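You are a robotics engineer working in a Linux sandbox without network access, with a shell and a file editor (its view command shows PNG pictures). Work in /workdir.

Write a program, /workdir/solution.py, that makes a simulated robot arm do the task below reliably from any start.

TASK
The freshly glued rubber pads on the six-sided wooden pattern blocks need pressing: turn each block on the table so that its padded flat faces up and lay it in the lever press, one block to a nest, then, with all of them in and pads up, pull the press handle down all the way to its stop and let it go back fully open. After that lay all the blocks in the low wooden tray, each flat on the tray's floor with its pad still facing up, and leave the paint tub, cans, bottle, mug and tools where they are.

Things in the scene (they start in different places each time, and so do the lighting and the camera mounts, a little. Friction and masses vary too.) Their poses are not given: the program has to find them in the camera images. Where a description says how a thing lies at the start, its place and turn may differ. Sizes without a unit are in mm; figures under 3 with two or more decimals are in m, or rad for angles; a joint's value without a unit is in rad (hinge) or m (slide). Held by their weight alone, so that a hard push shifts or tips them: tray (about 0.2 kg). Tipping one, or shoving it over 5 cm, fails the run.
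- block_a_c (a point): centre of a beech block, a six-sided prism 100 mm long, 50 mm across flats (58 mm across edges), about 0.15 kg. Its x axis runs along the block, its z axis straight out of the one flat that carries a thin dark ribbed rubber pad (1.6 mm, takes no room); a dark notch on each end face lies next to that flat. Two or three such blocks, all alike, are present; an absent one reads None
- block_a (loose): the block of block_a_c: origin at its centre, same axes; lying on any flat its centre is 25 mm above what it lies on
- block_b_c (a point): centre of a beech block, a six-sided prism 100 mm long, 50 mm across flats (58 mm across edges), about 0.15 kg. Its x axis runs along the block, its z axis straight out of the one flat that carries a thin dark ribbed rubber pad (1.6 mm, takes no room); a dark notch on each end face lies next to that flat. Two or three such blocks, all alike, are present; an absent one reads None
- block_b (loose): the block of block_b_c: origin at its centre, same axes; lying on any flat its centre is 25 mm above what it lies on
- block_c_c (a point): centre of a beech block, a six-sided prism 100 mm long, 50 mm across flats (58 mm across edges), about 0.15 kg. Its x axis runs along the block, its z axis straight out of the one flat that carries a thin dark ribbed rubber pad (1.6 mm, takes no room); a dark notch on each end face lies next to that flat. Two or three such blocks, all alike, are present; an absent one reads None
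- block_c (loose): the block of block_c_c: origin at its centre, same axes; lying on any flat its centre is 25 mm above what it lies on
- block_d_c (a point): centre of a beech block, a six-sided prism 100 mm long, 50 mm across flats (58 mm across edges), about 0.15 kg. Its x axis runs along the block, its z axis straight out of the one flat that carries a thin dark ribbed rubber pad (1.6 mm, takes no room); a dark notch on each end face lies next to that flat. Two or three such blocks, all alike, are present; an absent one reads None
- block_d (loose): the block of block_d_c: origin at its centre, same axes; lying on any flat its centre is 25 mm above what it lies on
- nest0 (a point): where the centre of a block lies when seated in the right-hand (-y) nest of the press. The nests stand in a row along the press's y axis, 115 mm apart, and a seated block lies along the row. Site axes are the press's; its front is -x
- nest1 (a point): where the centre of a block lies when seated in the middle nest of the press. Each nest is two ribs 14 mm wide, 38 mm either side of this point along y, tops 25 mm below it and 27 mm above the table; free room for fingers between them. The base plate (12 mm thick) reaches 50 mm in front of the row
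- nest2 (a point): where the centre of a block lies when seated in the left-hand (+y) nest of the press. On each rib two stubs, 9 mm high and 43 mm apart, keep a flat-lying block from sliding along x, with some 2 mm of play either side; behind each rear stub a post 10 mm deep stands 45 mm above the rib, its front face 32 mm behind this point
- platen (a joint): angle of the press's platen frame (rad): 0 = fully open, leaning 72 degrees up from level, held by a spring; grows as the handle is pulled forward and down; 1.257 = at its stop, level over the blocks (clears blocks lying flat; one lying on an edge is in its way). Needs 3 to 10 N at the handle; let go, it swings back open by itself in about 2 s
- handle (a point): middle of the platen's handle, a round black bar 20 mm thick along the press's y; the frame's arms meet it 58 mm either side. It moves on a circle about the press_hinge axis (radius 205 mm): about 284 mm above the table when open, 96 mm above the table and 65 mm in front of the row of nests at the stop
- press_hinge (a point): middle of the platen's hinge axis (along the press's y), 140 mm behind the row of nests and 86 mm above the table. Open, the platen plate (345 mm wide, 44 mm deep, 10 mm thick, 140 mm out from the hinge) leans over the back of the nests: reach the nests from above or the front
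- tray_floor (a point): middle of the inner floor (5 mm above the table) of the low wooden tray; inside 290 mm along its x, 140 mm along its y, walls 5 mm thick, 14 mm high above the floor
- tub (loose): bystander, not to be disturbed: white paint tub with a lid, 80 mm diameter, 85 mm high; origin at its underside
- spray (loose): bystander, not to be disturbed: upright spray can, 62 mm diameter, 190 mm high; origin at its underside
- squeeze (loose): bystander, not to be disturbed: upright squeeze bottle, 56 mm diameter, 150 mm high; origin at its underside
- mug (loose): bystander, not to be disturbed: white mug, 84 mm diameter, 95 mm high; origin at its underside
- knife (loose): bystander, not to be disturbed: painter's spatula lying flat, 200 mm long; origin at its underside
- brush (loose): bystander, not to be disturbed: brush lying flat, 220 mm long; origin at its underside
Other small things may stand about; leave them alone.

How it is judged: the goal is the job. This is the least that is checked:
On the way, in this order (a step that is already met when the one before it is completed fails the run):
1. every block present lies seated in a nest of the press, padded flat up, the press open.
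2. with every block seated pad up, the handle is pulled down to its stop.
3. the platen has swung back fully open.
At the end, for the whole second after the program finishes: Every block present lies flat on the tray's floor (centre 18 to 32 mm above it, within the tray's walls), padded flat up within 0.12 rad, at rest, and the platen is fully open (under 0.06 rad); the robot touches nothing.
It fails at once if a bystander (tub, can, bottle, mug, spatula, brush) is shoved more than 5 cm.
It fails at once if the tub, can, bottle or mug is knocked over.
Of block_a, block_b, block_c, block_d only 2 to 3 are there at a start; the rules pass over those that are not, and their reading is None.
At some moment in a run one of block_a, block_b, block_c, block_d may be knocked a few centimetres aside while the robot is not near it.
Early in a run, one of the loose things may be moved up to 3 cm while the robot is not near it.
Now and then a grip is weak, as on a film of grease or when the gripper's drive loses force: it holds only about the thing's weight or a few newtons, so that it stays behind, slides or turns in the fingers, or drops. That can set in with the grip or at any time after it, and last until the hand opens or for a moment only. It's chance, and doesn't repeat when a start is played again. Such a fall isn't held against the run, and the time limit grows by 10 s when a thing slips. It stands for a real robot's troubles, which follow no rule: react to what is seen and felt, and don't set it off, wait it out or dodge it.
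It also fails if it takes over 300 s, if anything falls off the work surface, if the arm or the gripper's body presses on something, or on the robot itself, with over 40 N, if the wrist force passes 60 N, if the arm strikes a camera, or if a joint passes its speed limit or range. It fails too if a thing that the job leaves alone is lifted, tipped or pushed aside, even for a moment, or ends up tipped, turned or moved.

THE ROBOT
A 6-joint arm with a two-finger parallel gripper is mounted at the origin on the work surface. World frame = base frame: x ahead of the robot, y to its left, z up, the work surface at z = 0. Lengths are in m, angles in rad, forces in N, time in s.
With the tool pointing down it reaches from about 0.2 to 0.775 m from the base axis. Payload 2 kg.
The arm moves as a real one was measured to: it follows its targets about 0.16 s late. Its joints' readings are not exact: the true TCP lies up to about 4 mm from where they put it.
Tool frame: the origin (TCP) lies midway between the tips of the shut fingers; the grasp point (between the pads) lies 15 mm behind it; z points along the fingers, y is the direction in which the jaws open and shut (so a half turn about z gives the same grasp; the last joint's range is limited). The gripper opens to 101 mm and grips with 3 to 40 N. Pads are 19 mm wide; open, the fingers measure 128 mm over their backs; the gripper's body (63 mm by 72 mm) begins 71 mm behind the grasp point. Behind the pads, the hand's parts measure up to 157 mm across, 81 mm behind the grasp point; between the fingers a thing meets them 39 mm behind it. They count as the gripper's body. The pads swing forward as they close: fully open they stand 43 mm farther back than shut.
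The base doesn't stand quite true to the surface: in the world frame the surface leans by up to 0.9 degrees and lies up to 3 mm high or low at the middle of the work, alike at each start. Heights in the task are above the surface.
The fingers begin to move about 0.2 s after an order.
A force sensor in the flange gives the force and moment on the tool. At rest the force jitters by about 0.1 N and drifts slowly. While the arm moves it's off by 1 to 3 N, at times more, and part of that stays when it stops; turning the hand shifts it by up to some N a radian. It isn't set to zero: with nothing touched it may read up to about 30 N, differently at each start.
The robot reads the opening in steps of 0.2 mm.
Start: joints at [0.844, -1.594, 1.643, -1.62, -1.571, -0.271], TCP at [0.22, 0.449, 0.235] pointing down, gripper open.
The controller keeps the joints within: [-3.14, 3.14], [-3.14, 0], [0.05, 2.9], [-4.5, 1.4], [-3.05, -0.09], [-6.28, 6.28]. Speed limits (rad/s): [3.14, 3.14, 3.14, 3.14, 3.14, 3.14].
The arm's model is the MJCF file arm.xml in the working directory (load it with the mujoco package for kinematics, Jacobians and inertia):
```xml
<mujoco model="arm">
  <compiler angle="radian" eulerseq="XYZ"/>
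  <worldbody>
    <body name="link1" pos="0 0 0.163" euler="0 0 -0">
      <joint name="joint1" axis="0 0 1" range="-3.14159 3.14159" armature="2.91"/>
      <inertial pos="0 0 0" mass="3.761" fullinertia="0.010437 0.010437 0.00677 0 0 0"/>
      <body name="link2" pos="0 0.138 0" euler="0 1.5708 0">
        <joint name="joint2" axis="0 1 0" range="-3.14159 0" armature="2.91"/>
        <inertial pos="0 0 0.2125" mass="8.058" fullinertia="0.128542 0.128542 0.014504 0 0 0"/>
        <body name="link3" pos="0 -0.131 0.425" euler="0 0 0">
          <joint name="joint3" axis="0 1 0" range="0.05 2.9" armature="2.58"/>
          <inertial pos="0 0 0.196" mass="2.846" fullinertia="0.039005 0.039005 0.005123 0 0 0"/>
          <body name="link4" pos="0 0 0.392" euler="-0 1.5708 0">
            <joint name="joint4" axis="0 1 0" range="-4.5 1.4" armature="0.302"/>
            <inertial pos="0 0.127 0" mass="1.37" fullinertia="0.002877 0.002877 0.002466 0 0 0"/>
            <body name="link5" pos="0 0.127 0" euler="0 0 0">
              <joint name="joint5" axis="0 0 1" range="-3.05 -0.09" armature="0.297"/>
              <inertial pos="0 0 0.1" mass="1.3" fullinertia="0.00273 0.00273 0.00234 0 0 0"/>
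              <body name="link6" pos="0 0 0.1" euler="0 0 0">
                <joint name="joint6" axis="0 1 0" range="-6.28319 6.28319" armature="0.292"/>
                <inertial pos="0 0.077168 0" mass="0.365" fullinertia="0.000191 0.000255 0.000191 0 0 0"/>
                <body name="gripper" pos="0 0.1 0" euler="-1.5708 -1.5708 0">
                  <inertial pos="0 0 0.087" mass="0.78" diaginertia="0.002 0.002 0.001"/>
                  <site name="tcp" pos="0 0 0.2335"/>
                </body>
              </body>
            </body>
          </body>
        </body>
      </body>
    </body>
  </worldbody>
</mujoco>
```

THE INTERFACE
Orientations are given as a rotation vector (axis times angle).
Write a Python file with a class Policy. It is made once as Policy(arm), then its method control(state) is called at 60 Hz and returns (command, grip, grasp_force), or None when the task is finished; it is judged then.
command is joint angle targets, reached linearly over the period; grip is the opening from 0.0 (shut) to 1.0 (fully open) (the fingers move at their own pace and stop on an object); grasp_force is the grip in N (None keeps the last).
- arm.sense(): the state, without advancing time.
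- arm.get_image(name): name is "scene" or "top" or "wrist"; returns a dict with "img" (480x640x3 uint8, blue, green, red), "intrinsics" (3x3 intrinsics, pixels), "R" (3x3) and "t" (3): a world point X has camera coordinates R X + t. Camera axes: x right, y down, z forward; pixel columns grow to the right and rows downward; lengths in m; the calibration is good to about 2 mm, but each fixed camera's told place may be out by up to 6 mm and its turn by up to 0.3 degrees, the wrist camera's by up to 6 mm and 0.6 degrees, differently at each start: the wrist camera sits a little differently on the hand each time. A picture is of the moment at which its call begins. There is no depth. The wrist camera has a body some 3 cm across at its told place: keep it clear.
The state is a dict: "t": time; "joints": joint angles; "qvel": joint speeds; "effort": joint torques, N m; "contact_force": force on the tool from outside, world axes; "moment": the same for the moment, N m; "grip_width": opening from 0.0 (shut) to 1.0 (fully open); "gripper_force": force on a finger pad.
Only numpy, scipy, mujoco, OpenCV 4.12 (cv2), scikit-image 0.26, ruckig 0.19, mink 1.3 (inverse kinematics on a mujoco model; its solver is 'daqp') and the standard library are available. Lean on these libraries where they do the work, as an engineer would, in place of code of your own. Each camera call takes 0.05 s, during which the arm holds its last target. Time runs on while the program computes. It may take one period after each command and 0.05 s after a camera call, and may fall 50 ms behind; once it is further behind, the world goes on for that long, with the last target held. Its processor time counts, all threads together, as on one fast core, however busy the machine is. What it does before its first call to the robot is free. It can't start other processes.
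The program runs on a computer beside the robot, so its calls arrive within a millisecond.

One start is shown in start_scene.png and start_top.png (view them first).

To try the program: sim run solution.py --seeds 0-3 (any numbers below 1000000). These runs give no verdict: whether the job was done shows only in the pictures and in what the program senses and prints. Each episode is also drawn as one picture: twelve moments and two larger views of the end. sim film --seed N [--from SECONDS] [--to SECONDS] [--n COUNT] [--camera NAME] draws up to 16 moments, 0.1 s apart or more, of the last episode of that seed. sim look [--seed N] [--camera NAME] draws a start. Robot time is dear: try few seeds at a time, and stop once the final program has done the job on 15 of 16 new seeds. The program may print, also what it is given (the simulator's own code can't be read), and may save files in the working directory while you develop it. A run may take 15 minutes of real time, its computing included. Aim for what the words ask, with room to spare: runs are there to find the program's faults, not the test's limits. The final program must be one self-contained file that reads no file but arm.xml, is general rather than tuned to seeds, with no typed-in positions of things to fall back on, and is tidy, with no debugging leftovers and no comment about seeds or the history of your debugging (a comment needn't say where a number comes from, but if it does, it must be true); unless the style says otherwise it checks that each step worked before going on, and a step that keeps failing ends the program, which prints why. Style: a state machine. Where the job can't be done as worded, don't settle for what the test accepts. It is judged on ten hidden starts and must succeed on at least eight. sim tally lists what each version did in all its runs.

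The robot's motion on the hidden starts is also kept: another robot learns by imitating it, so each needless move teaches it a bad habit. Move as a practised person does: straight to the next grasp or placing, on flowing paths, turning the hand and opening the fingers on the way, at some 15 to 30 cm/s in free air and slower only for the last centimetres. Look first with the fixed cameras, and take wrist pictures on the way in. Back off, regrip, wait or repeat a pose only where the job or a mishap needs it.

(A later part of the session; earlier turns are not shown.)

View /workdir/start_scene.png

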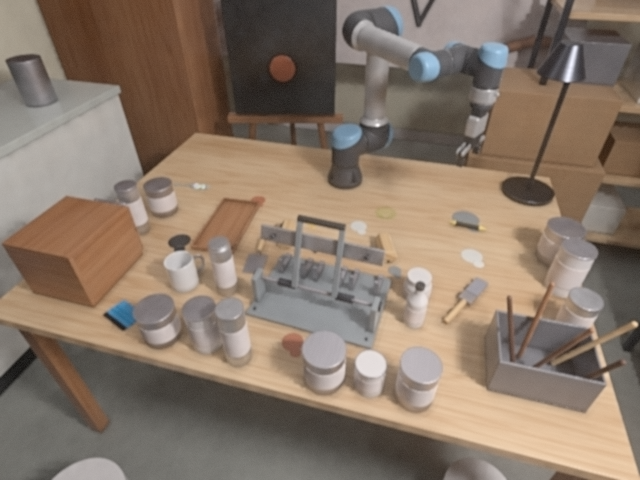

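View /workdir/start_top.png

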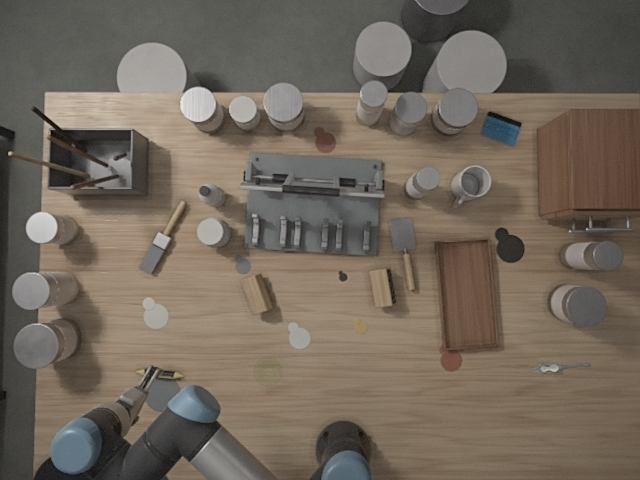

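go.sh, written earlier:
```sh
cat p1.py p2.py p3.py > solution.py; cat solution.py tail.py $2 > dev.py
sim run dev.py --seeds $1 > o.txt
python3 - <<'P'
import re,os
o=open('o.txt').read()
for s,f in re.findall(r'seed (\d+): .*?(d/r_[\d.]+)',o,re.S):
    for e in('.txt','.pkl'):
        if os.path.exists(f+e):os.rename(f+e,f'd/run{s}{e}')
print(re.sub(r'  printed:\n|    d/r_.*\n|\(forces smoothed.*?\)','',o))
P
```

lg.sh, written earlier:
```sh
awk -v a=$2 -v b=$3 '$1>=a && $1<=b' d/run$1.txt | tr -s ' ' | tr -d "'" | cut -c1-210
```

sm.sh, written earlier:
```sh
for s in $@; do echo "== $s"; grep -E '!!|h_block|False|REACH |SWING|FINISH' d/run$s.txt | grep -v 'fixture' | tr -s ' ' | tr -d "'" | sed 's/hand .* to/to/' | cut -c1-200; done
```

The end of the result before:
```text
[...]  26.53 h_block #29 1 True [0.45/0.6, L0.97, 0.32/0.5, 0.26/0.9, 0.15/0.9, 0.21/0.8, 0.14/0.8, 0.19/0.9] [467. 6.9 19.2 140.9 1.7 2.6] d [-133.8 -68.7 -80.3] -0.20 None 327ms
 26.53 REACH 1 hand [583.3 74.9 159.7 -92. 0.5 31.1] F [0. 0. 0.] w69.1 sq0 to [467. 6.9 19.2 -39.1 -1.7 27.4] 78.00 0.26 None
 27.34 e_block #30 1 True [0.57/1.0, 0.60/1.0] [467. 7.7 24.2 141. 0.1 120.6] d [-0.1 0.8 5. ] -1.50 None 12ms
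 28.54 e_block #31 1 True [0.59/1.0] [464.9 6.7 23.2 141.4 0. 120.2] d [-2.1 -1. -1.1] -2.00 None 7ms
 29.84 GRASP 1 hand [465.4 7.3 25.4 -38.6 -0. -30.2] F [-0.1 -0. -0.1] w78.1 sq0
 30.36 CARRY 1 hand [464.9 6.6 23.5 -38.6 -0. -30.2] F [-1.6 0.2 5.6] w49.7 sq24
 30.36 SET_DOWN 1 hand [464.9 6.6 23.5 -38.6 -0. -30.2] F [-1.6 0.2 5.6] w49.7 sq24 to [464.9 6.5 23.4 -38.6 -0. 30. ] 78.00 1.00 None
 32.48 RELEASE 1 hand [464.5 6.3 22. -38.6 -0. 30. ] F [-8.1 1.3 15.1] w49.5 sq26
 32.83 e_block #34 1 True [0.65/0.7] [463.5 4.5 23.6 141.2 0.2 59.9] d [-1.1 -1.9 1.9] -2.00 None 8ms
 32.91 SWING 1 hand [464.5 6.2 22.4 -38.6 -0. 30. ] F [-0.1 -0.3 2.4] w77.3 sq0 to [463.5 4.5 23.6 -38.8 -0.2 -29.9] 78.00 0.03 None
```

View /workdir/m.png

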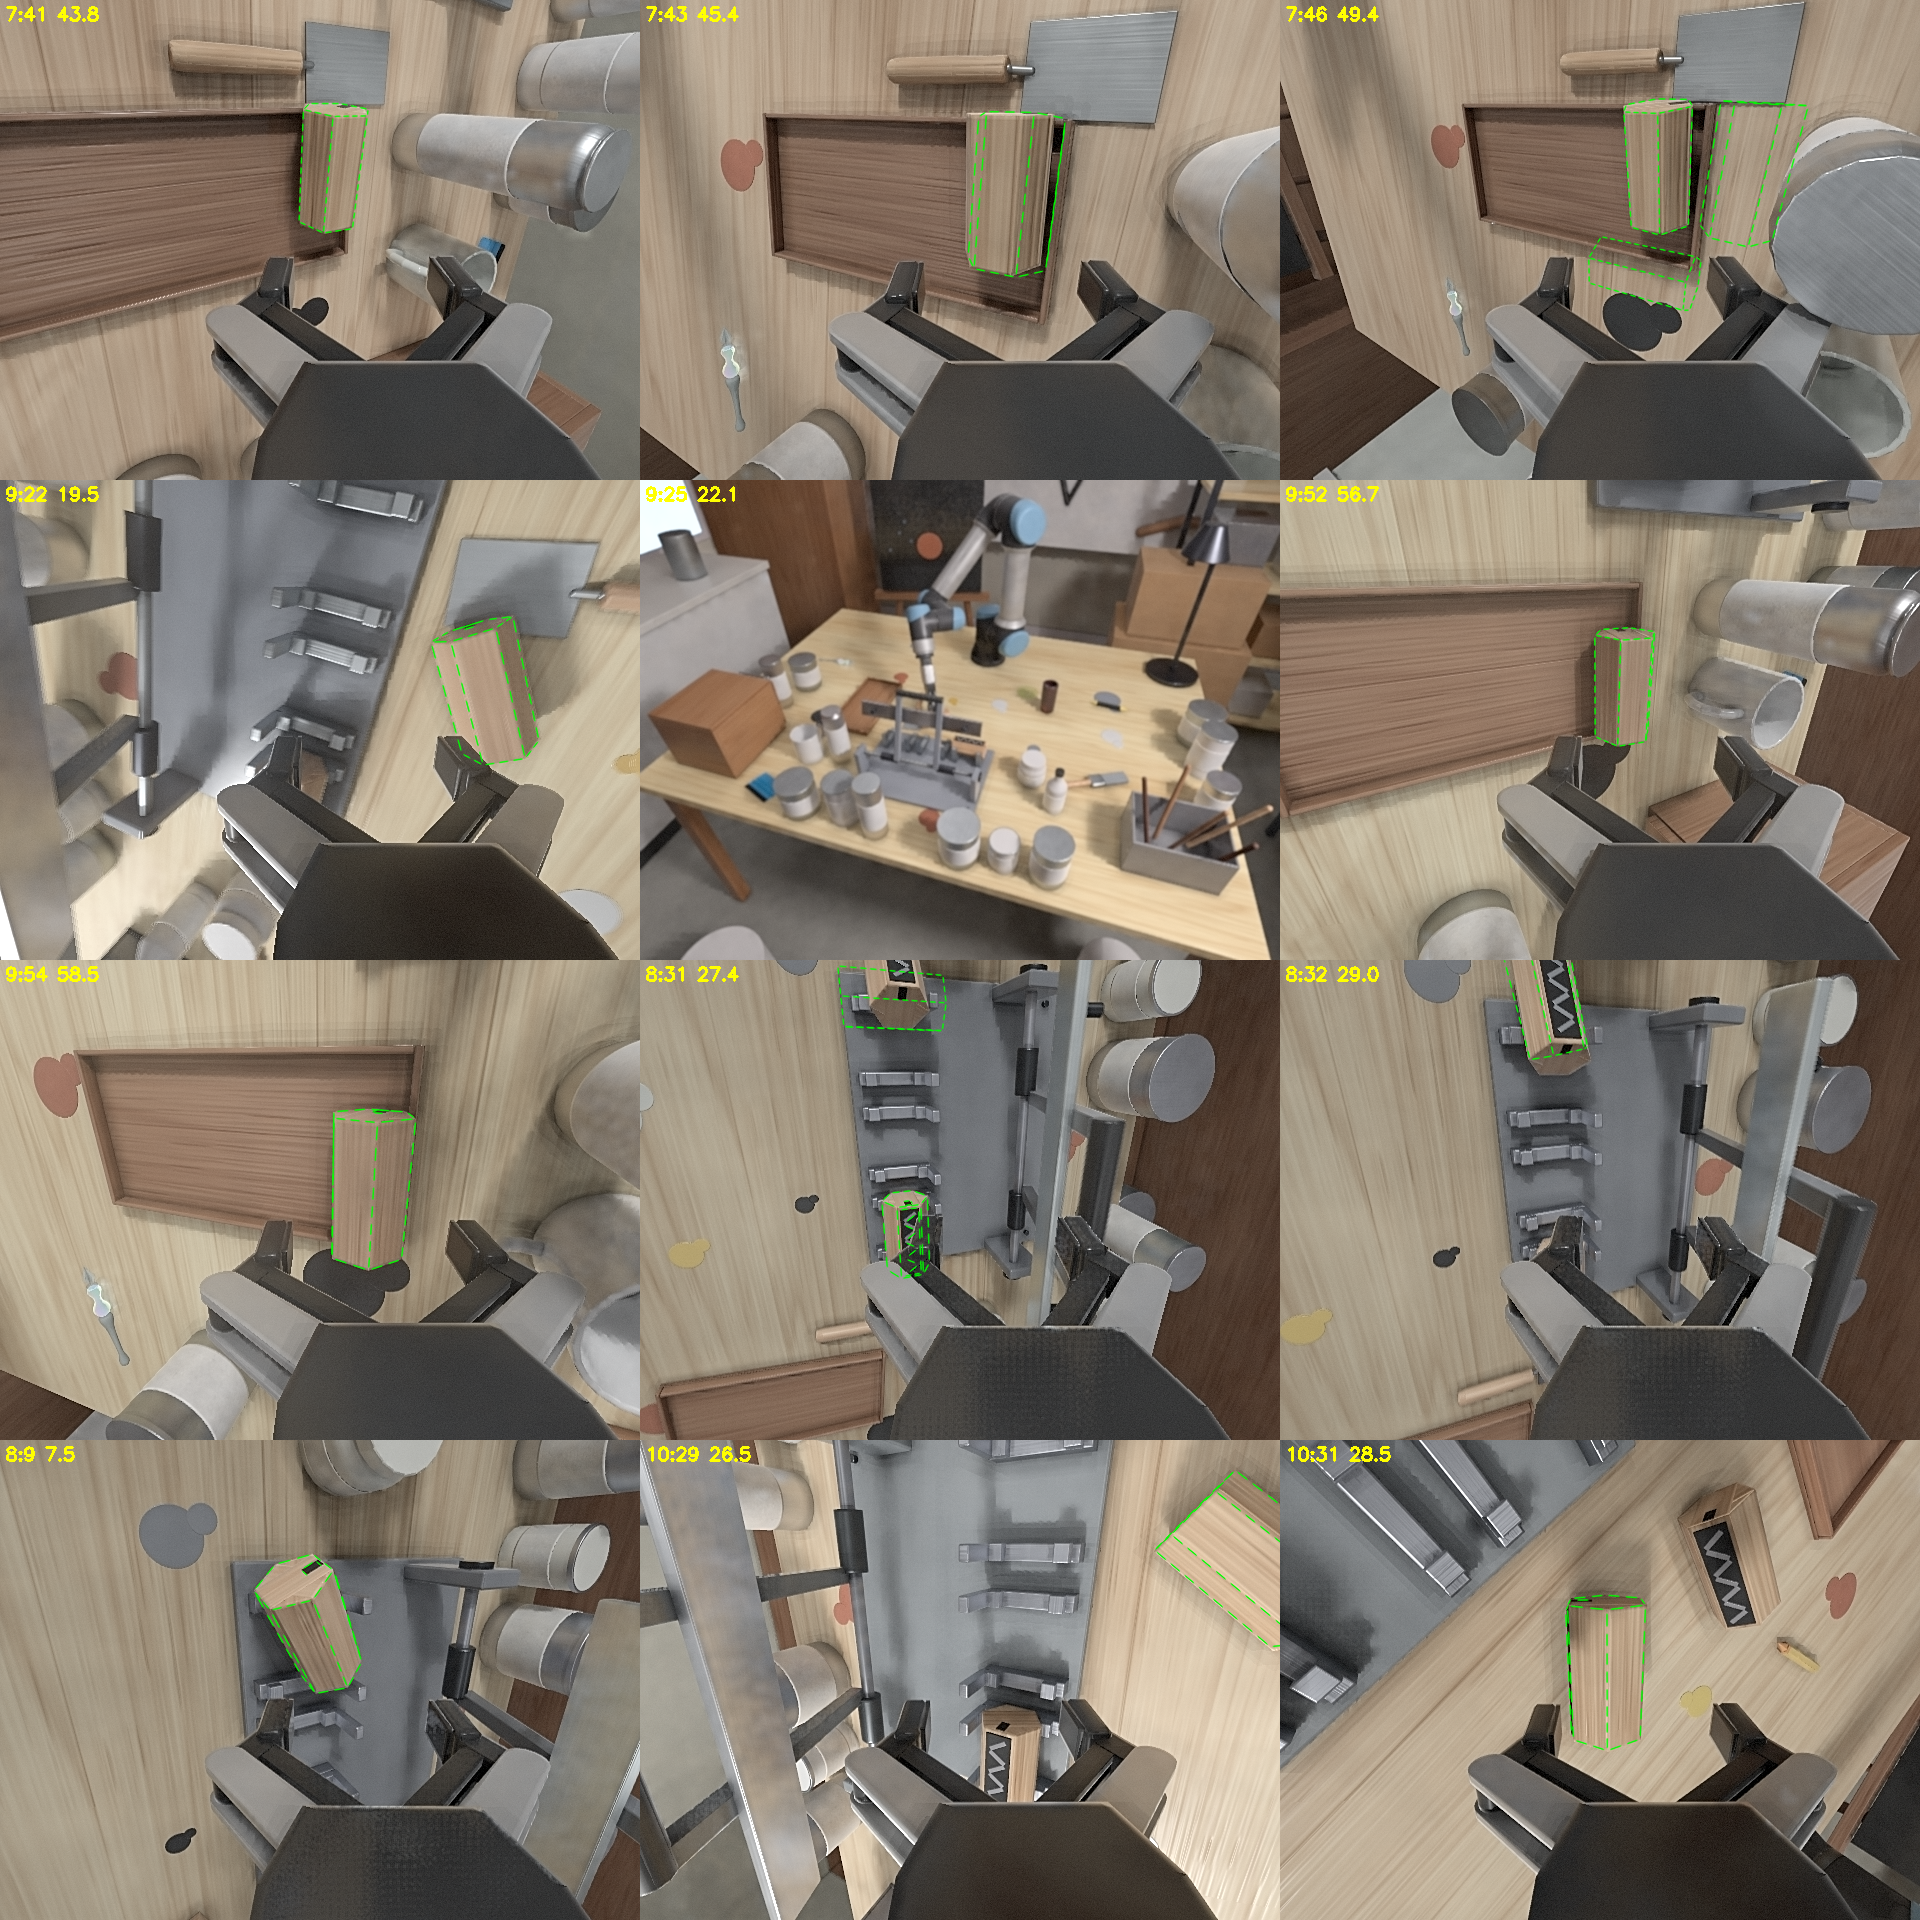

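```bash
cd /workdir && cat p3.py
```

```bash
cd /workdir && cat p1.py; cat go.sh sm.sh lg.sh tail.py inj.py
```

```bash
cd /workdir && cat p2.py; sim tally; ls pics | tail -20
```

```text


# ---------------------------------------------------------------- what is known of the bench

class Failure(Exception):
    """The job cannot go on."""


def levelled(pose):
    """A block's pose with its uppermost flat made level."""
    return frame(pose[:3, 3], heading(pose)) @ inverse(upright(pose)) @ pose


def slant(pose):
    """Angle between a pose's z axis and the vertical."""
    return np.arccos(np.clip(pose[2, 2], -1, 1))


def overlapping(a, b):
    """Whether two blocks at these poses would share room."""
    axis = np.outer(np.linspace(-0.03, 0.03, 5), (1, 0, 0))
    return np.linalg.norm(transform(a, axis)[:, None] - transform(b, axis), axis=2).min() < 0.036


@dataclass(eq=False)
class Thing:
    shape: Shape
    pose: np.ndarray
    spread: tuple = (0.008, 0.008, 0.004, 0.012, 0.012, 0.02)
    measured: bool = False         # by the wrist camera

    @property
    def corners(self):
        return transform(self.pose, self.shape.corners)


@dataclass(eq=False)
class Block(Thing):
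    """Its pose has z out of the flat that is most likely the padded one."""

    evidence: np.ndarray = field(default_factory=lambda: np.zeros(6))
    place: str = None              # "nest" or "tray" once it is seen to lie there as it should
    lost: bool = False
    strayed: bool = False          # it has moved by itself since it was last held
    grasps: int = 0

    @property
    def pad_known(self):
        return self.evidence[0] - self.evidence[1:].max() > 0.7

    def observe(self, view, pose, hidden):
        """Take over a fitted pose and weigh what the picture shows of the pad."""
        labellings = np.concatenate([pose @ TURNS, pose @ frame(yaw=np.pi) @ TURNS])
        pose = max(labellings, key=lambda other: np.sum(other[:3, :3] * self.pose[:3, :3]))
        if self.lost or distance(pose, self.pose) > 0.018:
            self.evidence *= 0.1
        evidence = self.evidence + pad_evidence(view, pose, hidden)
        best = evidence.argmax()
        self.pose = pose @ TURNS[best]
        self.evidence = np.roll(evidence - evidence[best], -best).clip(-2.0)
        self.lost = False


class Bench:
    """The press, the tray, the blocks and the bystanders, kept up to date from pictures."""

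    TOP_SPREAD = (0.006, 0.005, 0.001, 0.001, 0.001, 0.05)

    def __init__(self, top, scene):
        plan = Plan(top, 0.012)
        colour = plan.over_table()
        plate = plan.rectangle(colour[..., 1] < -0.3, (0.264, 0.369))
        tray = plan.rectangle(colour[..., 2] > 0.17, (0.3, 0.15))
        if plate is None or tray is None:
            raise Failure("the top camera does not show both the press and the tray")
        press = plate @ frame((-0.085, 0, 0))
        self.press = Thing(PRESS, fit_edges(top, PRESS, press, self.TOP_SPREAD).pose)
        self.tray = Thing(TRAY, fit_edges(top, TRAY, tray, self.TOP_SPREAD).pose)
        self.top_shift, self.top_checks = np.zeros(3), 0
        self.blocks = []
        self.find_blocks(top, scene)
        self.clutter = Clutter()
        self.clutter.update(top, scene, self.modelled())

    def find_blocks(self, top, scene):
        guesses = block_guesses(Plan(top, APOTHEM, (0.2, -0.55), (0.75, 0.6)), 60)
        fits = [fit_block(top, guess, self.TOP_SPREAD) for guess in guesses if block_likeness(top, guess) > 0.08]
        rated = [(fit.score * block_likeness(top, fit.pose), fit.pose) for fit in fits if fit.score > 0.41]
        behind_press = scene.masked([self.press_corners()])
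        for rating, pose in sorted(rated, key=lambda pair: -pair[0]):
            if any(overlapping(pose, block.pose) for block in self.blocks):
                continue
            side = fit_edges(scene, BLOCK, pose, (0.006, 0.006, 0.002, 0.001, 0.001, 0.02), behind_press)
            if side.seen > 0.8:
                rating += 1.5 * (side.score - 0.36)
            if rating > 0.3 and len(self.blocks) < len(NEST_Y):
                self.blocks.append(Block(BLOCK, pose))
                self.blocks[-1].observe(top, pose, None)
        if len(self.blocks) < 2:
            raise Failure("the top camera shows fewer than two blocks")

    def nest(self, y):
        return self.press.pose @ frame((0, y, NEST_Z), np.pi / 2)

    def platen(self, angle=0.0):
        return self.press.pose @ frame(HINGE, pitch=STROKE - angle)

    def press_corners(self):
        return np.vstack([self.press.corners, transform(self.platen(), PLATEN.corners)])

    def modelled(self):
        return [self.press_corners(), self.tray.corners] + [block.corners for block in self.blocks]

    def others(self, block):
        return [other for other in self.blocks if other is not block and not other.lost]

    def obstacles(self, block):
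        """Points on everything but this block."""
        things = [self.press, self.tray] + self.others(block)
        return np.vstack([transform(thing.pose, thing.shape.surface) for thing in things]
                         + [transform(self.platen(), PLATEN.surface), self.clutter.points])

    def place_of(self, block):
        """Whether a block lies pad up in a nest or on the tray's floor."""
        if not block.pad_known or slant(block.pose) > 0.07:
            return None
        for y in NEST_Y:
            pose = inverse(self.nest(y)) @ block.pose
            if (np.abs(pose[:3, 3]) < (0.008, 0.005, 0.005)).all() and abs(pose[1, 0]) < 0.08:
                return "nest"
        pose = inverse(self.tray.pose) @ block.pose
        inside = (np.abs(transform(pose, BLOCK.corners)[:, :2]) < np.add(TRAY_HALF, 0.007)).all()
        return "tray" if inside and abs(pose[2, 3] - TRAY_FLOOR - APOTHEM) < 0.009 else None

    def hidden_from(self, view, block):
        """Mask of what stands between the camera and a block."""
        nearer = [other.corners for other in self.others(block)
                  if distance(other.pose, view.pose) < distance(block.pose, view.pose)]
        return view.masked(nearer)

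    def note_measured(self, thing, pose):
        """A thing's first wrist measurement also tells how far out the top camera is."""
        offset = (pose[:3, 3] - thing.pose[:3, 3]) * (1, 1, 0)
        first, thing.measured = not thing.measured, True
        if first and np.linalg.norm(offset) < 0.018:
            self.top_checks += 1
            offset /= self.top_checks
            self.top_shift += offset
            self.clutter.points += offset
            for other in [self.press, self.tray] + self.blocks:
                if not other.measured:
                    other.pose = shifted(other.pose, offset)

    def measure_fixture(self, view, thing):
        """Refine the pose of the press or the tray from a wrist picture."""
        hidden = view.masked([block.corners for block in self.others(None)])
        fit = fit_edges(view, thing.shape, thing.pose, thing.spread, hidden)
        if fit.score < 0.36 or fit.seen < 0.15:
            return False
        self.note_measured(thing, fit.pose)
        thing.pose = fit.pose
        thing.spread = np.hypot(fit.spread, (0.002, 0.002, 0.001, 0.002, 0.002, 0.004))
        return True

    def measure_block(self, view, block, just_laid=False):
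        """Refine a block's pose from a wrist picture: True, False if it is not there, None if hidden."""
        hidden = self.hidden_from(view, block)
        across = 0.003 if block.measured else 0.007
        spread = (across, across, 0.0015 if just_laid else 0.003, 0.008, 0.008, 0.04)
        fit = fit_block(view, levelled(block.pose), spread, hidden, block.pad_known)
        if fit.seen < 0.45:
            return None
        suspect = just_laid or fit.score < 0.5 or slant(upright(block.pose)) > 0.05
        if suspect and (fit.score < 0.3 or self.supports(block.pose)):
            askew = fit_block(view, block.pose, (0.004, 0.004, 0.004, 0.1, 0.07, 0.05), hidden, block.pad_known)
            if askew.score > fit.score + 0.08:
                fit = askew
        if fit.score < 0.36 or fit.score < 0.52 and block_likeness(view, fit.pose, hidden) < 0.25:
            return False if fit.seen > 0.6 else None
        self.note_measured(block, fit.pose)
        block.observe(view, fit.pose, hidden)
        block.place = self.place_of(block)
        return True

    def check_block(self, view, block):
        """See in passing whether a block is still where it was, and find it again if not."""
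        if distance(block.pose, view.pose) > 0.55:
            return
        fit = fit_block(view, block.pose, (0.003, 0.003, 0.002, 0.01, 0.01, 0.02),
                        self.hidden_from(view, block), block.pad_known)
        settled = block.measured and block.pad_known and not block.strayed
        if fit.seen < 0.6 or settled and fit.score > 0.42 and distance(fit.pose, block.pose) < 0.009:
            return
        if self.measure_block(view, block) is False and not self.search_block(view, block, 0.13):
            block.place = None

    def measure_held(self, view, block, hand):
        """Refine a held block's pose: it can only slide and turn between the pads."""
        fits = [fit_edges(view, DETAILED_BLOCK, block.pose, (0.003, 0.0007, 0.0015, 0.01, 0.02, 0.01), axes=hand)]
        if fits[0].score < 0.5:
            fits += [fit_edges(view, DETAILED_BLOCK, hand @ frame(pitch=pitch) @ inverse(hand) @ block.pose,
                               (0.006, 0.001, 0.006, 0.03, 0.12, 0.02), axes=hand)
                     for pitch in (-0.6, -0.3, 0, 0.3, 0.6)]
        fit = max(fits, key=lambda each: each.score + 0.1 * (each is fits[0]))
        if fit.score > 0.4:
            block.observe(view, fit.pose, None)
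        return fit.score > 0.4

    def supports(self, pose, margin=HALF_LENGTH):
        """The fixtures on which a block at this pose could be lying."""
        def under(thing):
            place, corners = transform(inverse(thing.pose), pose[:3, 3]), thing.shape.corners
            return ((place > corners.min(0) - margin) & (place < corners.max(0) + margin))[:2].all()

        return [thing for thing in (self.press, self.tray) if under(thing)]

    def floor(self, pose):
        """The least height that the surface under a pose can have."""
        return max([thing.pose[2, 3] + TRAY_FLOOR for thing in self.supports(pose, -0.03)] + [-0.005])

    def resting_poses(self, view, guess, askew):
        """Ways in which a block could lie, flat or askew, on the line of sight through a guess."""
        eye, ray = view.pose[:3, 3], guess[:3, 3] - view.pose[:3, 3]

        def at(height, pitch=0.0, roll=0.0):
            return frame(eye + ray * (height - eye[2]) / ray[2], heading(guess), pitch, roll)

        heights = [thing.pose[2, 3] + (NEST_Z if thing is self.press else TRAY_FLOOR + APOTHEM)
                   for thing in self.supports(guess)]
        if not askew:
            return [at(height) for height in heights + [APOTHEM] * (not self.supports(guess, 0.01))]
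        return [at(height + 0.005, pitch, roll) for height in heights or [APOTHEM]
                for pitch in (-0.25, 0, 0.25) for roll in (-0.35, 0, 0.35)]

    def search_block(self, view, block, radius, askew=True):
        """Look for a block around where it was last; lying flat is the likelier."""
        centre = block.pose[:2, 3]
        low, high = np.maximum(centre - radius, (0.1, -0.7)), np.minimum(centre + radius, (0.9, 0.7))
        others, hidden = self.others(block), self.hidden_from(view, block)

        def free(pose):
            return not any(overlapping(pose, other.pose) for other in others)

        def rated(prior, spread, pad_known):
            fit = fit_block(view, prior, spread, hidden, pad_known)
            sunk = transform(fit.pose, BLOCK.corners)[:, 2].min() < self.floor(fit.pose) - 0.005
            plausible = fit.score > 0.42 and fit.seen > 0.55 and free(fit.pose) and not sunk
            return fit.score * block_likeness(view, fit.pose, hidden) ** 0.5 if plausible else 0.0, fit.pose

        guesses = [guess for guess in block_guesses(Plan(view, 0.035, low, high), 40) if free(guess)]
        best, best_rating = None, 0.38
        for tilted in (False, True)[:1 + askew]:
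            spread = (0.007, 0.006, 0.008, 0.13, 0.11, 0.06) if tilted else (0.007, 0.006, 0.002, 0.01, 0.01, 0.06)
            for guess in guesses[:int((20 if tilted else 45) * radius)]:
                if best_rating > 0.54:
                    break
                for prior in self.resting_poses(view, guess, tilted):
                    darkest = prior @ TURNS[darkest_flat(view, prior)]
                    for rating, pose in (rated(prior, spread, False), rated(darkest, spread, True)):
                        if rating - 0.08 * tilted > best_rating:
                            best, best_rating = pose, rating - 0.08 * tilted
        if best is not None and (block.lost or askew or distance(best, block.pose) > 0.012):
            block.strayed |= block.lost or distance(best, block.pose) > 0.012
            block.observe(view, best, hidden)
            block.place = self.place_of(block)
        return best is not None

    def review_blocks(self, top, held):
        """Notice from the top camera whether a block has been knocked aside."""
        for block in self.others(held):
            fit = fit_block(top, block.pose, self.TOP_SPREAD, None, block.pad_known)
            gone = fit.score * block_likeness(top, fit.pose) < 0.27 or distance(fit.pose, block.pose) > 0.012
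            if fit.seen > 0.85 and gone:
                self.search_block(top, block, 0.12, askew=False)

    def review(self, top, scene, held):
        """Notice from the fixed cameras what has been moved meanwhile."""
        self.review_blocks(top, held)
        fit = fit_edges(top, TRAY, self.tray.pose, (0.016, 0.016, 0.001, 0.001, 0.001, 0.05))
        if fit.seen > 0.6 and fit.score > 0.45 and distance(fit.pose, self.tray.pose) > 0.01:
            self.tray = Thing(TRAY, fit.pose)
        self.clutter.update(top, scene, self.modelled())


# ---------------------------------------------------------------- choosing grasps and places

DOWN = frame(roll=np.pi)
BLOCK_BOX = np.array([[(-HALF_LENGTH, -0.029, -0.029), (HALF_LENGTH, 0.029, 0.029)]])


@dataclass
class Choice:
    hand: np.ndarray               # pose of the hand
    opening: float
    cost: float                    # one more grasp costs 1
    place: str = None


def cheapest(choices, extra_cost):
    """The best choice; the extra cost is worked out only for those that could still win."""
    best = None
    for choice in sorted(choices, key=lambda each: each.cost):
        if best is not None and choice.cost >= best.cost:
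            break
        choice.cost += extra_cost(choice)
        if best is None or choice.cost < best.cost:
            best = choice
    return best


def around(points, pose, radius):
    return points[(np.abs(points[:, 0] - pose[0, 3]) < radius) & (np.abs(points[:, 1] - pose[1, 3]) < radius)]


def clearance(points, pose, boxes):
    """Least distance from points to boxes given in the frame of a pose; at most 30 mm."""
< truncated lines 317-810 >
..._left)
            if time_left == 0:
                yield from self.wait(0.2)
            found = yield from self.look(block)
            if found and block.pad_known:
                break
        if not found:
            block.lost = True
            raise Mishap("a block is not where it was")
        if block.place == self.destination:
            return self.decide
        self.choice = choose_grasp(self.bench, block, self.motion.goal)
        if self.choice is None or self.choice.cost > 8:
            return self.decide
        self.robot.opening = self.choice.opening
        self.motion.add(above(self.choice.hand, height))
        if block.strayed:
            self.motion.add(shifted(self.choice.hand, 0.04 * way_out(self.choice.hand)), overlap=0.5)
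        else:
            self.motion.add(self.choice.hand, overlap=0.5)
        return (yield from self.close_in())

    def close_in(self):
        """Correct the last centimetres to the grasp from a close picture; go gently if in doubt."""
        robot, block, hand = self.robot, self.block, self.choice.hand
        yield from self.travel(0.2 if block.strayed else 0.35)
        found = self.bench.measure_block(robot.wrist_view(), block)
        if found:
            hand = min((block.pose @ grip for grip, _ in grips(block.pose)),
                       key=lambda other: np.linalg.norm((other - hand) * (1, 1, 1, 10)))
        elif not block.strayed:
            self.motion.halt()
        self.motion.add(hand, speed=Motion.SPEED if found and not block.strayed else 0.04)
        while self.motion.time_left > 0:
            yield from self.tick()
            if robot.force[2] > 6 and distance(robot.hand, hand) < 0.01:
                self.motion.halt(shifted(robot.hand, 0.003 * UP))
        return self.grasp

    def grasp(self):
        """Close the fingers; the fixed cameras check the bench meanwhile."""
        robot, block = self.robot, self.block
        robot.opening, robot.grip_force = 0.03, BLOCK_FORCE
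        for _ in range(6):
            yield from self.give_way()
        self.bench.review(robot.fixed_view("top", self.bench.top_shift), robot.fixed_view("scene"), block)
        yield from self.close_fingers(0.061)
        if not 0.046 < robot.width < 0.061:
            raise Mishap("the fingers did not close on the block")
        # The pads centre the block and square it up.
        held = inverse(robot.hand) @ block.pose
        normals = held[:3, :3] @ (TURNS if robot.width < 0.054 else TURNS @ frame(roll=LEAN))[:, :3, 2].T
        square = Rotation.align_vectors([(0, 1, 0)], [normals[:, normals[1].argmax()]])[0]
        held[:3, :3], held[1, 3] = square.as_matrix() @ held[:3, :3], 0.0
        self.grip, block.place, block.strayed = inverse(held), None, False
        return self.carry

    def carry(self):
        """Take the block to its destination or, if its pad cannot yet come up, roll it on the table."""
        bench, block, now = self.bench, self.block, self.motion.goal
        self.choice = choice = (choose_fixture_place(bench, block, self.grip, now, self.destination)
                                or choose_table_place(bench, block, self.grip, now))
        if choice is None or choice.cost > 9:
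            raise Failure("there is no room to lay the block down")
        if choice.place is None and distance(now, choice.hand) < 0.045 and now[2, 3] < 0.04:
            self.motion.add(shifted(now, 0.014 * UP))
            self.motion.add(shifted(self.just_short(), 0.010 * UP), overlap=0.35)
            self.motion.add(self.just_short(), overlap=0.35)
            return self.set_down
        height = self.cross_to(choice.hand)
        neighbours = [(other, other.pose) for other in bench.others(block) if distance(other.pose, choice.hand) < 0.17]
        if neighbours and choice.place == "tray":
            yield from self.travel(0.95)
            bench.review_blocks(self.robot.fixed_view("top", bench.top_shift), block)
        for descending in (False, True):
            yield from self.travel(0.45 if descending else 0.65)
            view = self.robot.wrist_view()
            self.correct_place(view)
            yield from self.check_others(view, block)
            if (lean(choice.hand) > (0.7 if choice.place else 1.0)
                    or any(distance(other.pose, pose) > 0.012 for other, pose in neighbours)):
                self.count_mishap("the place no longer suits")
                if descending:
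                    self.motion.halt()
                return self.carry
            if descending:
                self.motion.add(self.just_short())
            else:
                self.motion.add(above(choice.hand, height))
                self.motion.add(self.just_short(), overlap=0.42)
        return self.set_down

    def correct_place(self, view):
        """Correct the hand's goal for how the block sits in it and where the press or tray really is."""
        bench, block, hand, choice = self.bench, self.block, self.robot.hand, self.choice
        spot = choice.hand @ inverse(self.grip)
        block.pose = hand @ inverse(self.grip)
        bench.measure_held(view, block, hand)
        self.grip = inverse(block.pose) @ hand
        if choice.place is not None:
            fixture = bench.press if choice.place == "nest" else bench.tray
            before = fixture.pose
            bench.measure_fixture(view, fixture)
            spot = fixture.pose @ inverse(before) @ spot
        choice.hand = spot @ self.grip

    def just_short(self):
        """Where the slow end of a set-down begins; the tray's height is the least well known."""
        gap = 0.008 if self.choice.place == "tray" else 0.005
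        return shifted(self.choice.hand, gap * UP + 0.003 * (way_out(self.choice.hand) - UP))

    def set_down(self):
        """Go on down slowly until the block is felt to rest."""
        robot, hand = self.robot, self.choice.hand
        yield from self.travel(0.12)
        self.motion.add(shifted(hand, -0.009 * UP), speed=0.018)
        deadline = robot.time + self.motion.time_left + 0.2
        while robot.force[2] < 4 and robot.time < deadline:
            yield from self.tick(free=robot.hand[2, 3] > hand[2, 3] + 0.012)
        self.motion.halt(shifted(robot.hand, 0.0005 * UP))
        return self.release

    def release(self):
        """Open the fingers and see how the block lies."""
        robot, block = self.robot, self.block
        robot.opening, self.grip = self.choice.opening, None
        yield from self.wait(1.0, lambda: robot.width > min(0.066, robot.opening - 0.001))
        if not (yield from self.look(block, just_laid=True)):
            block.lost = True
            raise Mishap("the block is not where it was laid")
        if self.choice.place not in (None, block.place):
            self.report(f"the block does not lie well in the {self.choice.place}")
        return self.decide

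    def handle_grip(self, angle):
        """The hand's pose on the handle at a platen angle; it leans more as the handle comes down."""
        share = angle / STROKE
        press = self.bench.press.pose
        side = np.sign(self.robot.hand[:3, 0] @ press[:3, 1])
        hand = press @ frame(pitch=-0.1 - 0.45 * share) @ frame(yaw=side * np.pi / 2) @ DOWN
        hand[:3, 3] = transform(self.bench.platen(angle), HANDLE) + (1 - share) * self.handle_error
        return hand @ frame(0.005 * UP)

    def before_handle(self):
        """A pose in front of the open platen, above the handle's height."""
        hand = self.handle_grip(0.6 * STROKE)
        hand[:3, 3] = transform(self.bench.press.pose, (-0.01, 0, 0.32))
        return hand

    def measure_platen(self, view):
        """How far the handle is from where the open press has it; None if it is not seen."""
        platen = self.bench.platen()
        fit = fit_edges(view, HANDLE_BAR, platen, (0.001, 0.001, 0.001, 0.005, 0.025, 0.005))
        return transform(fit.pose, HANDLE) - transform(platen, HANDLE) if fit.score > 0.25 else None

    def reach_handle(self):
        """Rise to the handle, checking on the way that the blocks are still seated, and grip it."""
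        robot, bench, now = self.robot, self.bench, self.motion.goal
        self.block = None
        self.pulls += 1
        if self.pulls > self.MAX_PULLS:
            raise Failure("the handle could not be pulled to its stop")
        if now[2, 3] < TRAVEL_HEIGHT - 0.01:
            self.motion.add(above(now, TRAVEL_HEIGHT))
        if now[2, 3] < 0.3:
            self.motion.add(self.before_handle(), overlap=0.5)
        self.motion.add(shifted(self.handle_grip(0.0), 0.04 * UP), overlap=0.6)
        yield from self.travel(1.0)
        robot.opening = 0.06
        yield from self.travel(0.45)
        view = robot.wrist_view()
        bench.measure_fixture(view, bench.press)
        error = self.measure_platen(view)
        if error is not None:
            self.handle_error = error
        yield from self.check_others(view, None)
        if any(block.place != "nest" for block in bench.blocks):
            self.report("a block has left its nest")
            self.motion.add(self.before_handle())
            return self.decide
        self.motion.add(self.handle_grip(self.AJAR), overlap=0.35)
        yield from self.travel()
        robot.opening, robot.grip_force = 0.0, HANDLE_FORCE
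        yield from self.close_fingers(0.03)
        if not 0.016 < robot.width < 0.024:
            self.report("the fingers did not close on the handle")
            return self.leave_handle
        return self.pull

    def add_arc(self, start, end, speed, overlap):
        """Move the hand with the handle from one platen angle to another."""
        first = coordinates(self.handle_grip(start), self.motion.end[3])
        self.motion.add_path(lambda s: coordinates(self.handle_grip(start + s * (end - start)), first[3]) - first,
                             max(abs(end - start), 1e-3) * np.linalg.norm(HANDLE), speed, overlap)

    def follow_handle(self):
        """Let a period pass, giving way along the lever; returns the platen's angle and resistance."""
        yield
        robot, press = self.robot, self.bench.press.pose
        lever = transform(inverse(press) @ robot.hand, -0.005 * UP) - HINGE
        angle = STROKE + np.arctan2(HANDLE[2], -HANDLE[0]) - np.arctan2(lever[2], -lever[0])
        outward = press[:3, :3] @ (lever * (1, 0, 1)) / np.linalg.norm(lever)
        strain = robot.force @ outward
        self.motion.give(outward * GIVE * PERIOD * np.clip(strain - np.clip(strain, -10, 10), -20, 20))
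        return angle, robot.force @ np.cross(press[:3, 1], outward)

    def pull(self):
        """Pull the handle down until its stop is felt, then let the spring take it back in the hand."""
        robot = self.robot
        self.add_arc(self.AJAR, STROKE - 0.04, 0.2, np.inf)
        self.add_arc(STROKE - 0.04, STROKE + 0.12, 0.025, 0.2)
        stopped = False
        while self.motion.time_left > 0 and not stopped and 0.012 < robot.width < 0.03:
            angle, resistance = yield from self.follow_handle()
            stopped = resistance > (18 if angle > STROKE - 0.06 else 30)
        self.motion.halt(robot.hand if stopped else None)
        yield from self.wait(0.25)
        if stopped and angle > STROKE - 0.025:
            self.destination = "tray"
        else:
            self.report("the handle did not reach its stop")
        angle, _ = yield from self.follow_handle()
        if robot.width > 0.012:
            self.add_arc(angle, self.AJAR, 0.22, np.inf)
        while self.motion.time_left > 0 and robot.width > 0.012:
            yield from self.follow_handle()
        if robot.width <= 0.012:
            self.report("the handle slipped out of the fingers")
            self.motion.halt()
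            yield from self.wait(2.0)
            self.motion.add(self.before_handle())
            yield from self.travel()
        return self.leave_handle

    def leave_handle(self):
        """Let go of the handle and see that the platen is fully open."""
        robot = self.robot
        robot.opening = OPENINGS[0]
        yield from self.wait(1.0, lambda: robot.width > 0.034)
        self.motion.add(shifted(self.motion.goal, (0.32 - self.motion.goal[2, 3]) * UP))
        yield from self.travel(0.35)
        for _ in range(8):
            error = self.measure_platen(robot.wrist_view())
            if error is not None and np.linalg.norm(error - self.handle_error) < 0.007:
                break
            yield from self.wait(0.4)
        else:
            raise Failure("the platen has not swung back fully open")
        if self.destination == "tray":
            self.motion.add(self.before_handle(), overlap=0.3)
        return self.decide

    def finish(self):
        """Withdraw, and see that every block still lies in the tray."""
        self.block = None
        self.motion.add(above(self.motion.goal, max(0.15, self.motion.goal[2, 3])))
        yield from self.travel()
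        yield from self.look()
        if any(block.place != "tray" for block in self.bench.blocks):
            return self.decide
        self.report(f"done: {len(self.bench.blocks)} blocks pressed and in the tray")
        return None

    def recover(self):
        """Stop, let go and rise clear; the block is then looked for afresh."""
        robot = self.robot
        push = np.linalg.norm(robot.force)
        self.motion.halt(shifted(robot.hand, 0.002 * robot.force / push) if push > 10 else None)
        if self.block is not None:
            self.block.lost, self.block.place = True, None
        self.grip = None
        robot.opening = max(robot.opening, OPENINGS[1])
        yield from self.wait(0.6)
        robot.rezero(1.0)
        if robot.hand[2, 3] < 0.15:
            self.motion.add(above(self.motion.goal, 0.16))
        yield from self.wait(self.motion.time_left + 0.2)
        robot.rezero(1.0)
        return self.decide

    def search(self):
        """Look for a lost block: from the wrist, from the top, then with the arm out of the way."""
        robot, bench = self.robot, self.bench
        block = next(block for block in bench.blocks if block.lost)
        yield from self.travel()
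        if bench.search_block(robot.wrist_view(), block, 0.16):
            return self.decide
        for turn in (0.0, 0.6, 0.5):
            if turn:
                raised = shifted(self.motion.goal, (0.26 - self.motion.goal[2, 3]) * UP)
                raised[:2, 3] *= 0.45 / np.hypot(*raised[:2, 3])
                self.motion.add(raised)
                self.motion.add(frame(yaw=turn if block.pose[1, 3] < 0.1 else -turn) @ raised, overlap=0.4)
                yield from self.travel()
                yield from self.wait(0.2)
            if bench.search_block(robot.fixed_view("top", bench.top_shift), block, 0.25 + turn / 2):
                return self.decide
        raise Failure("a block cannot be found")
```

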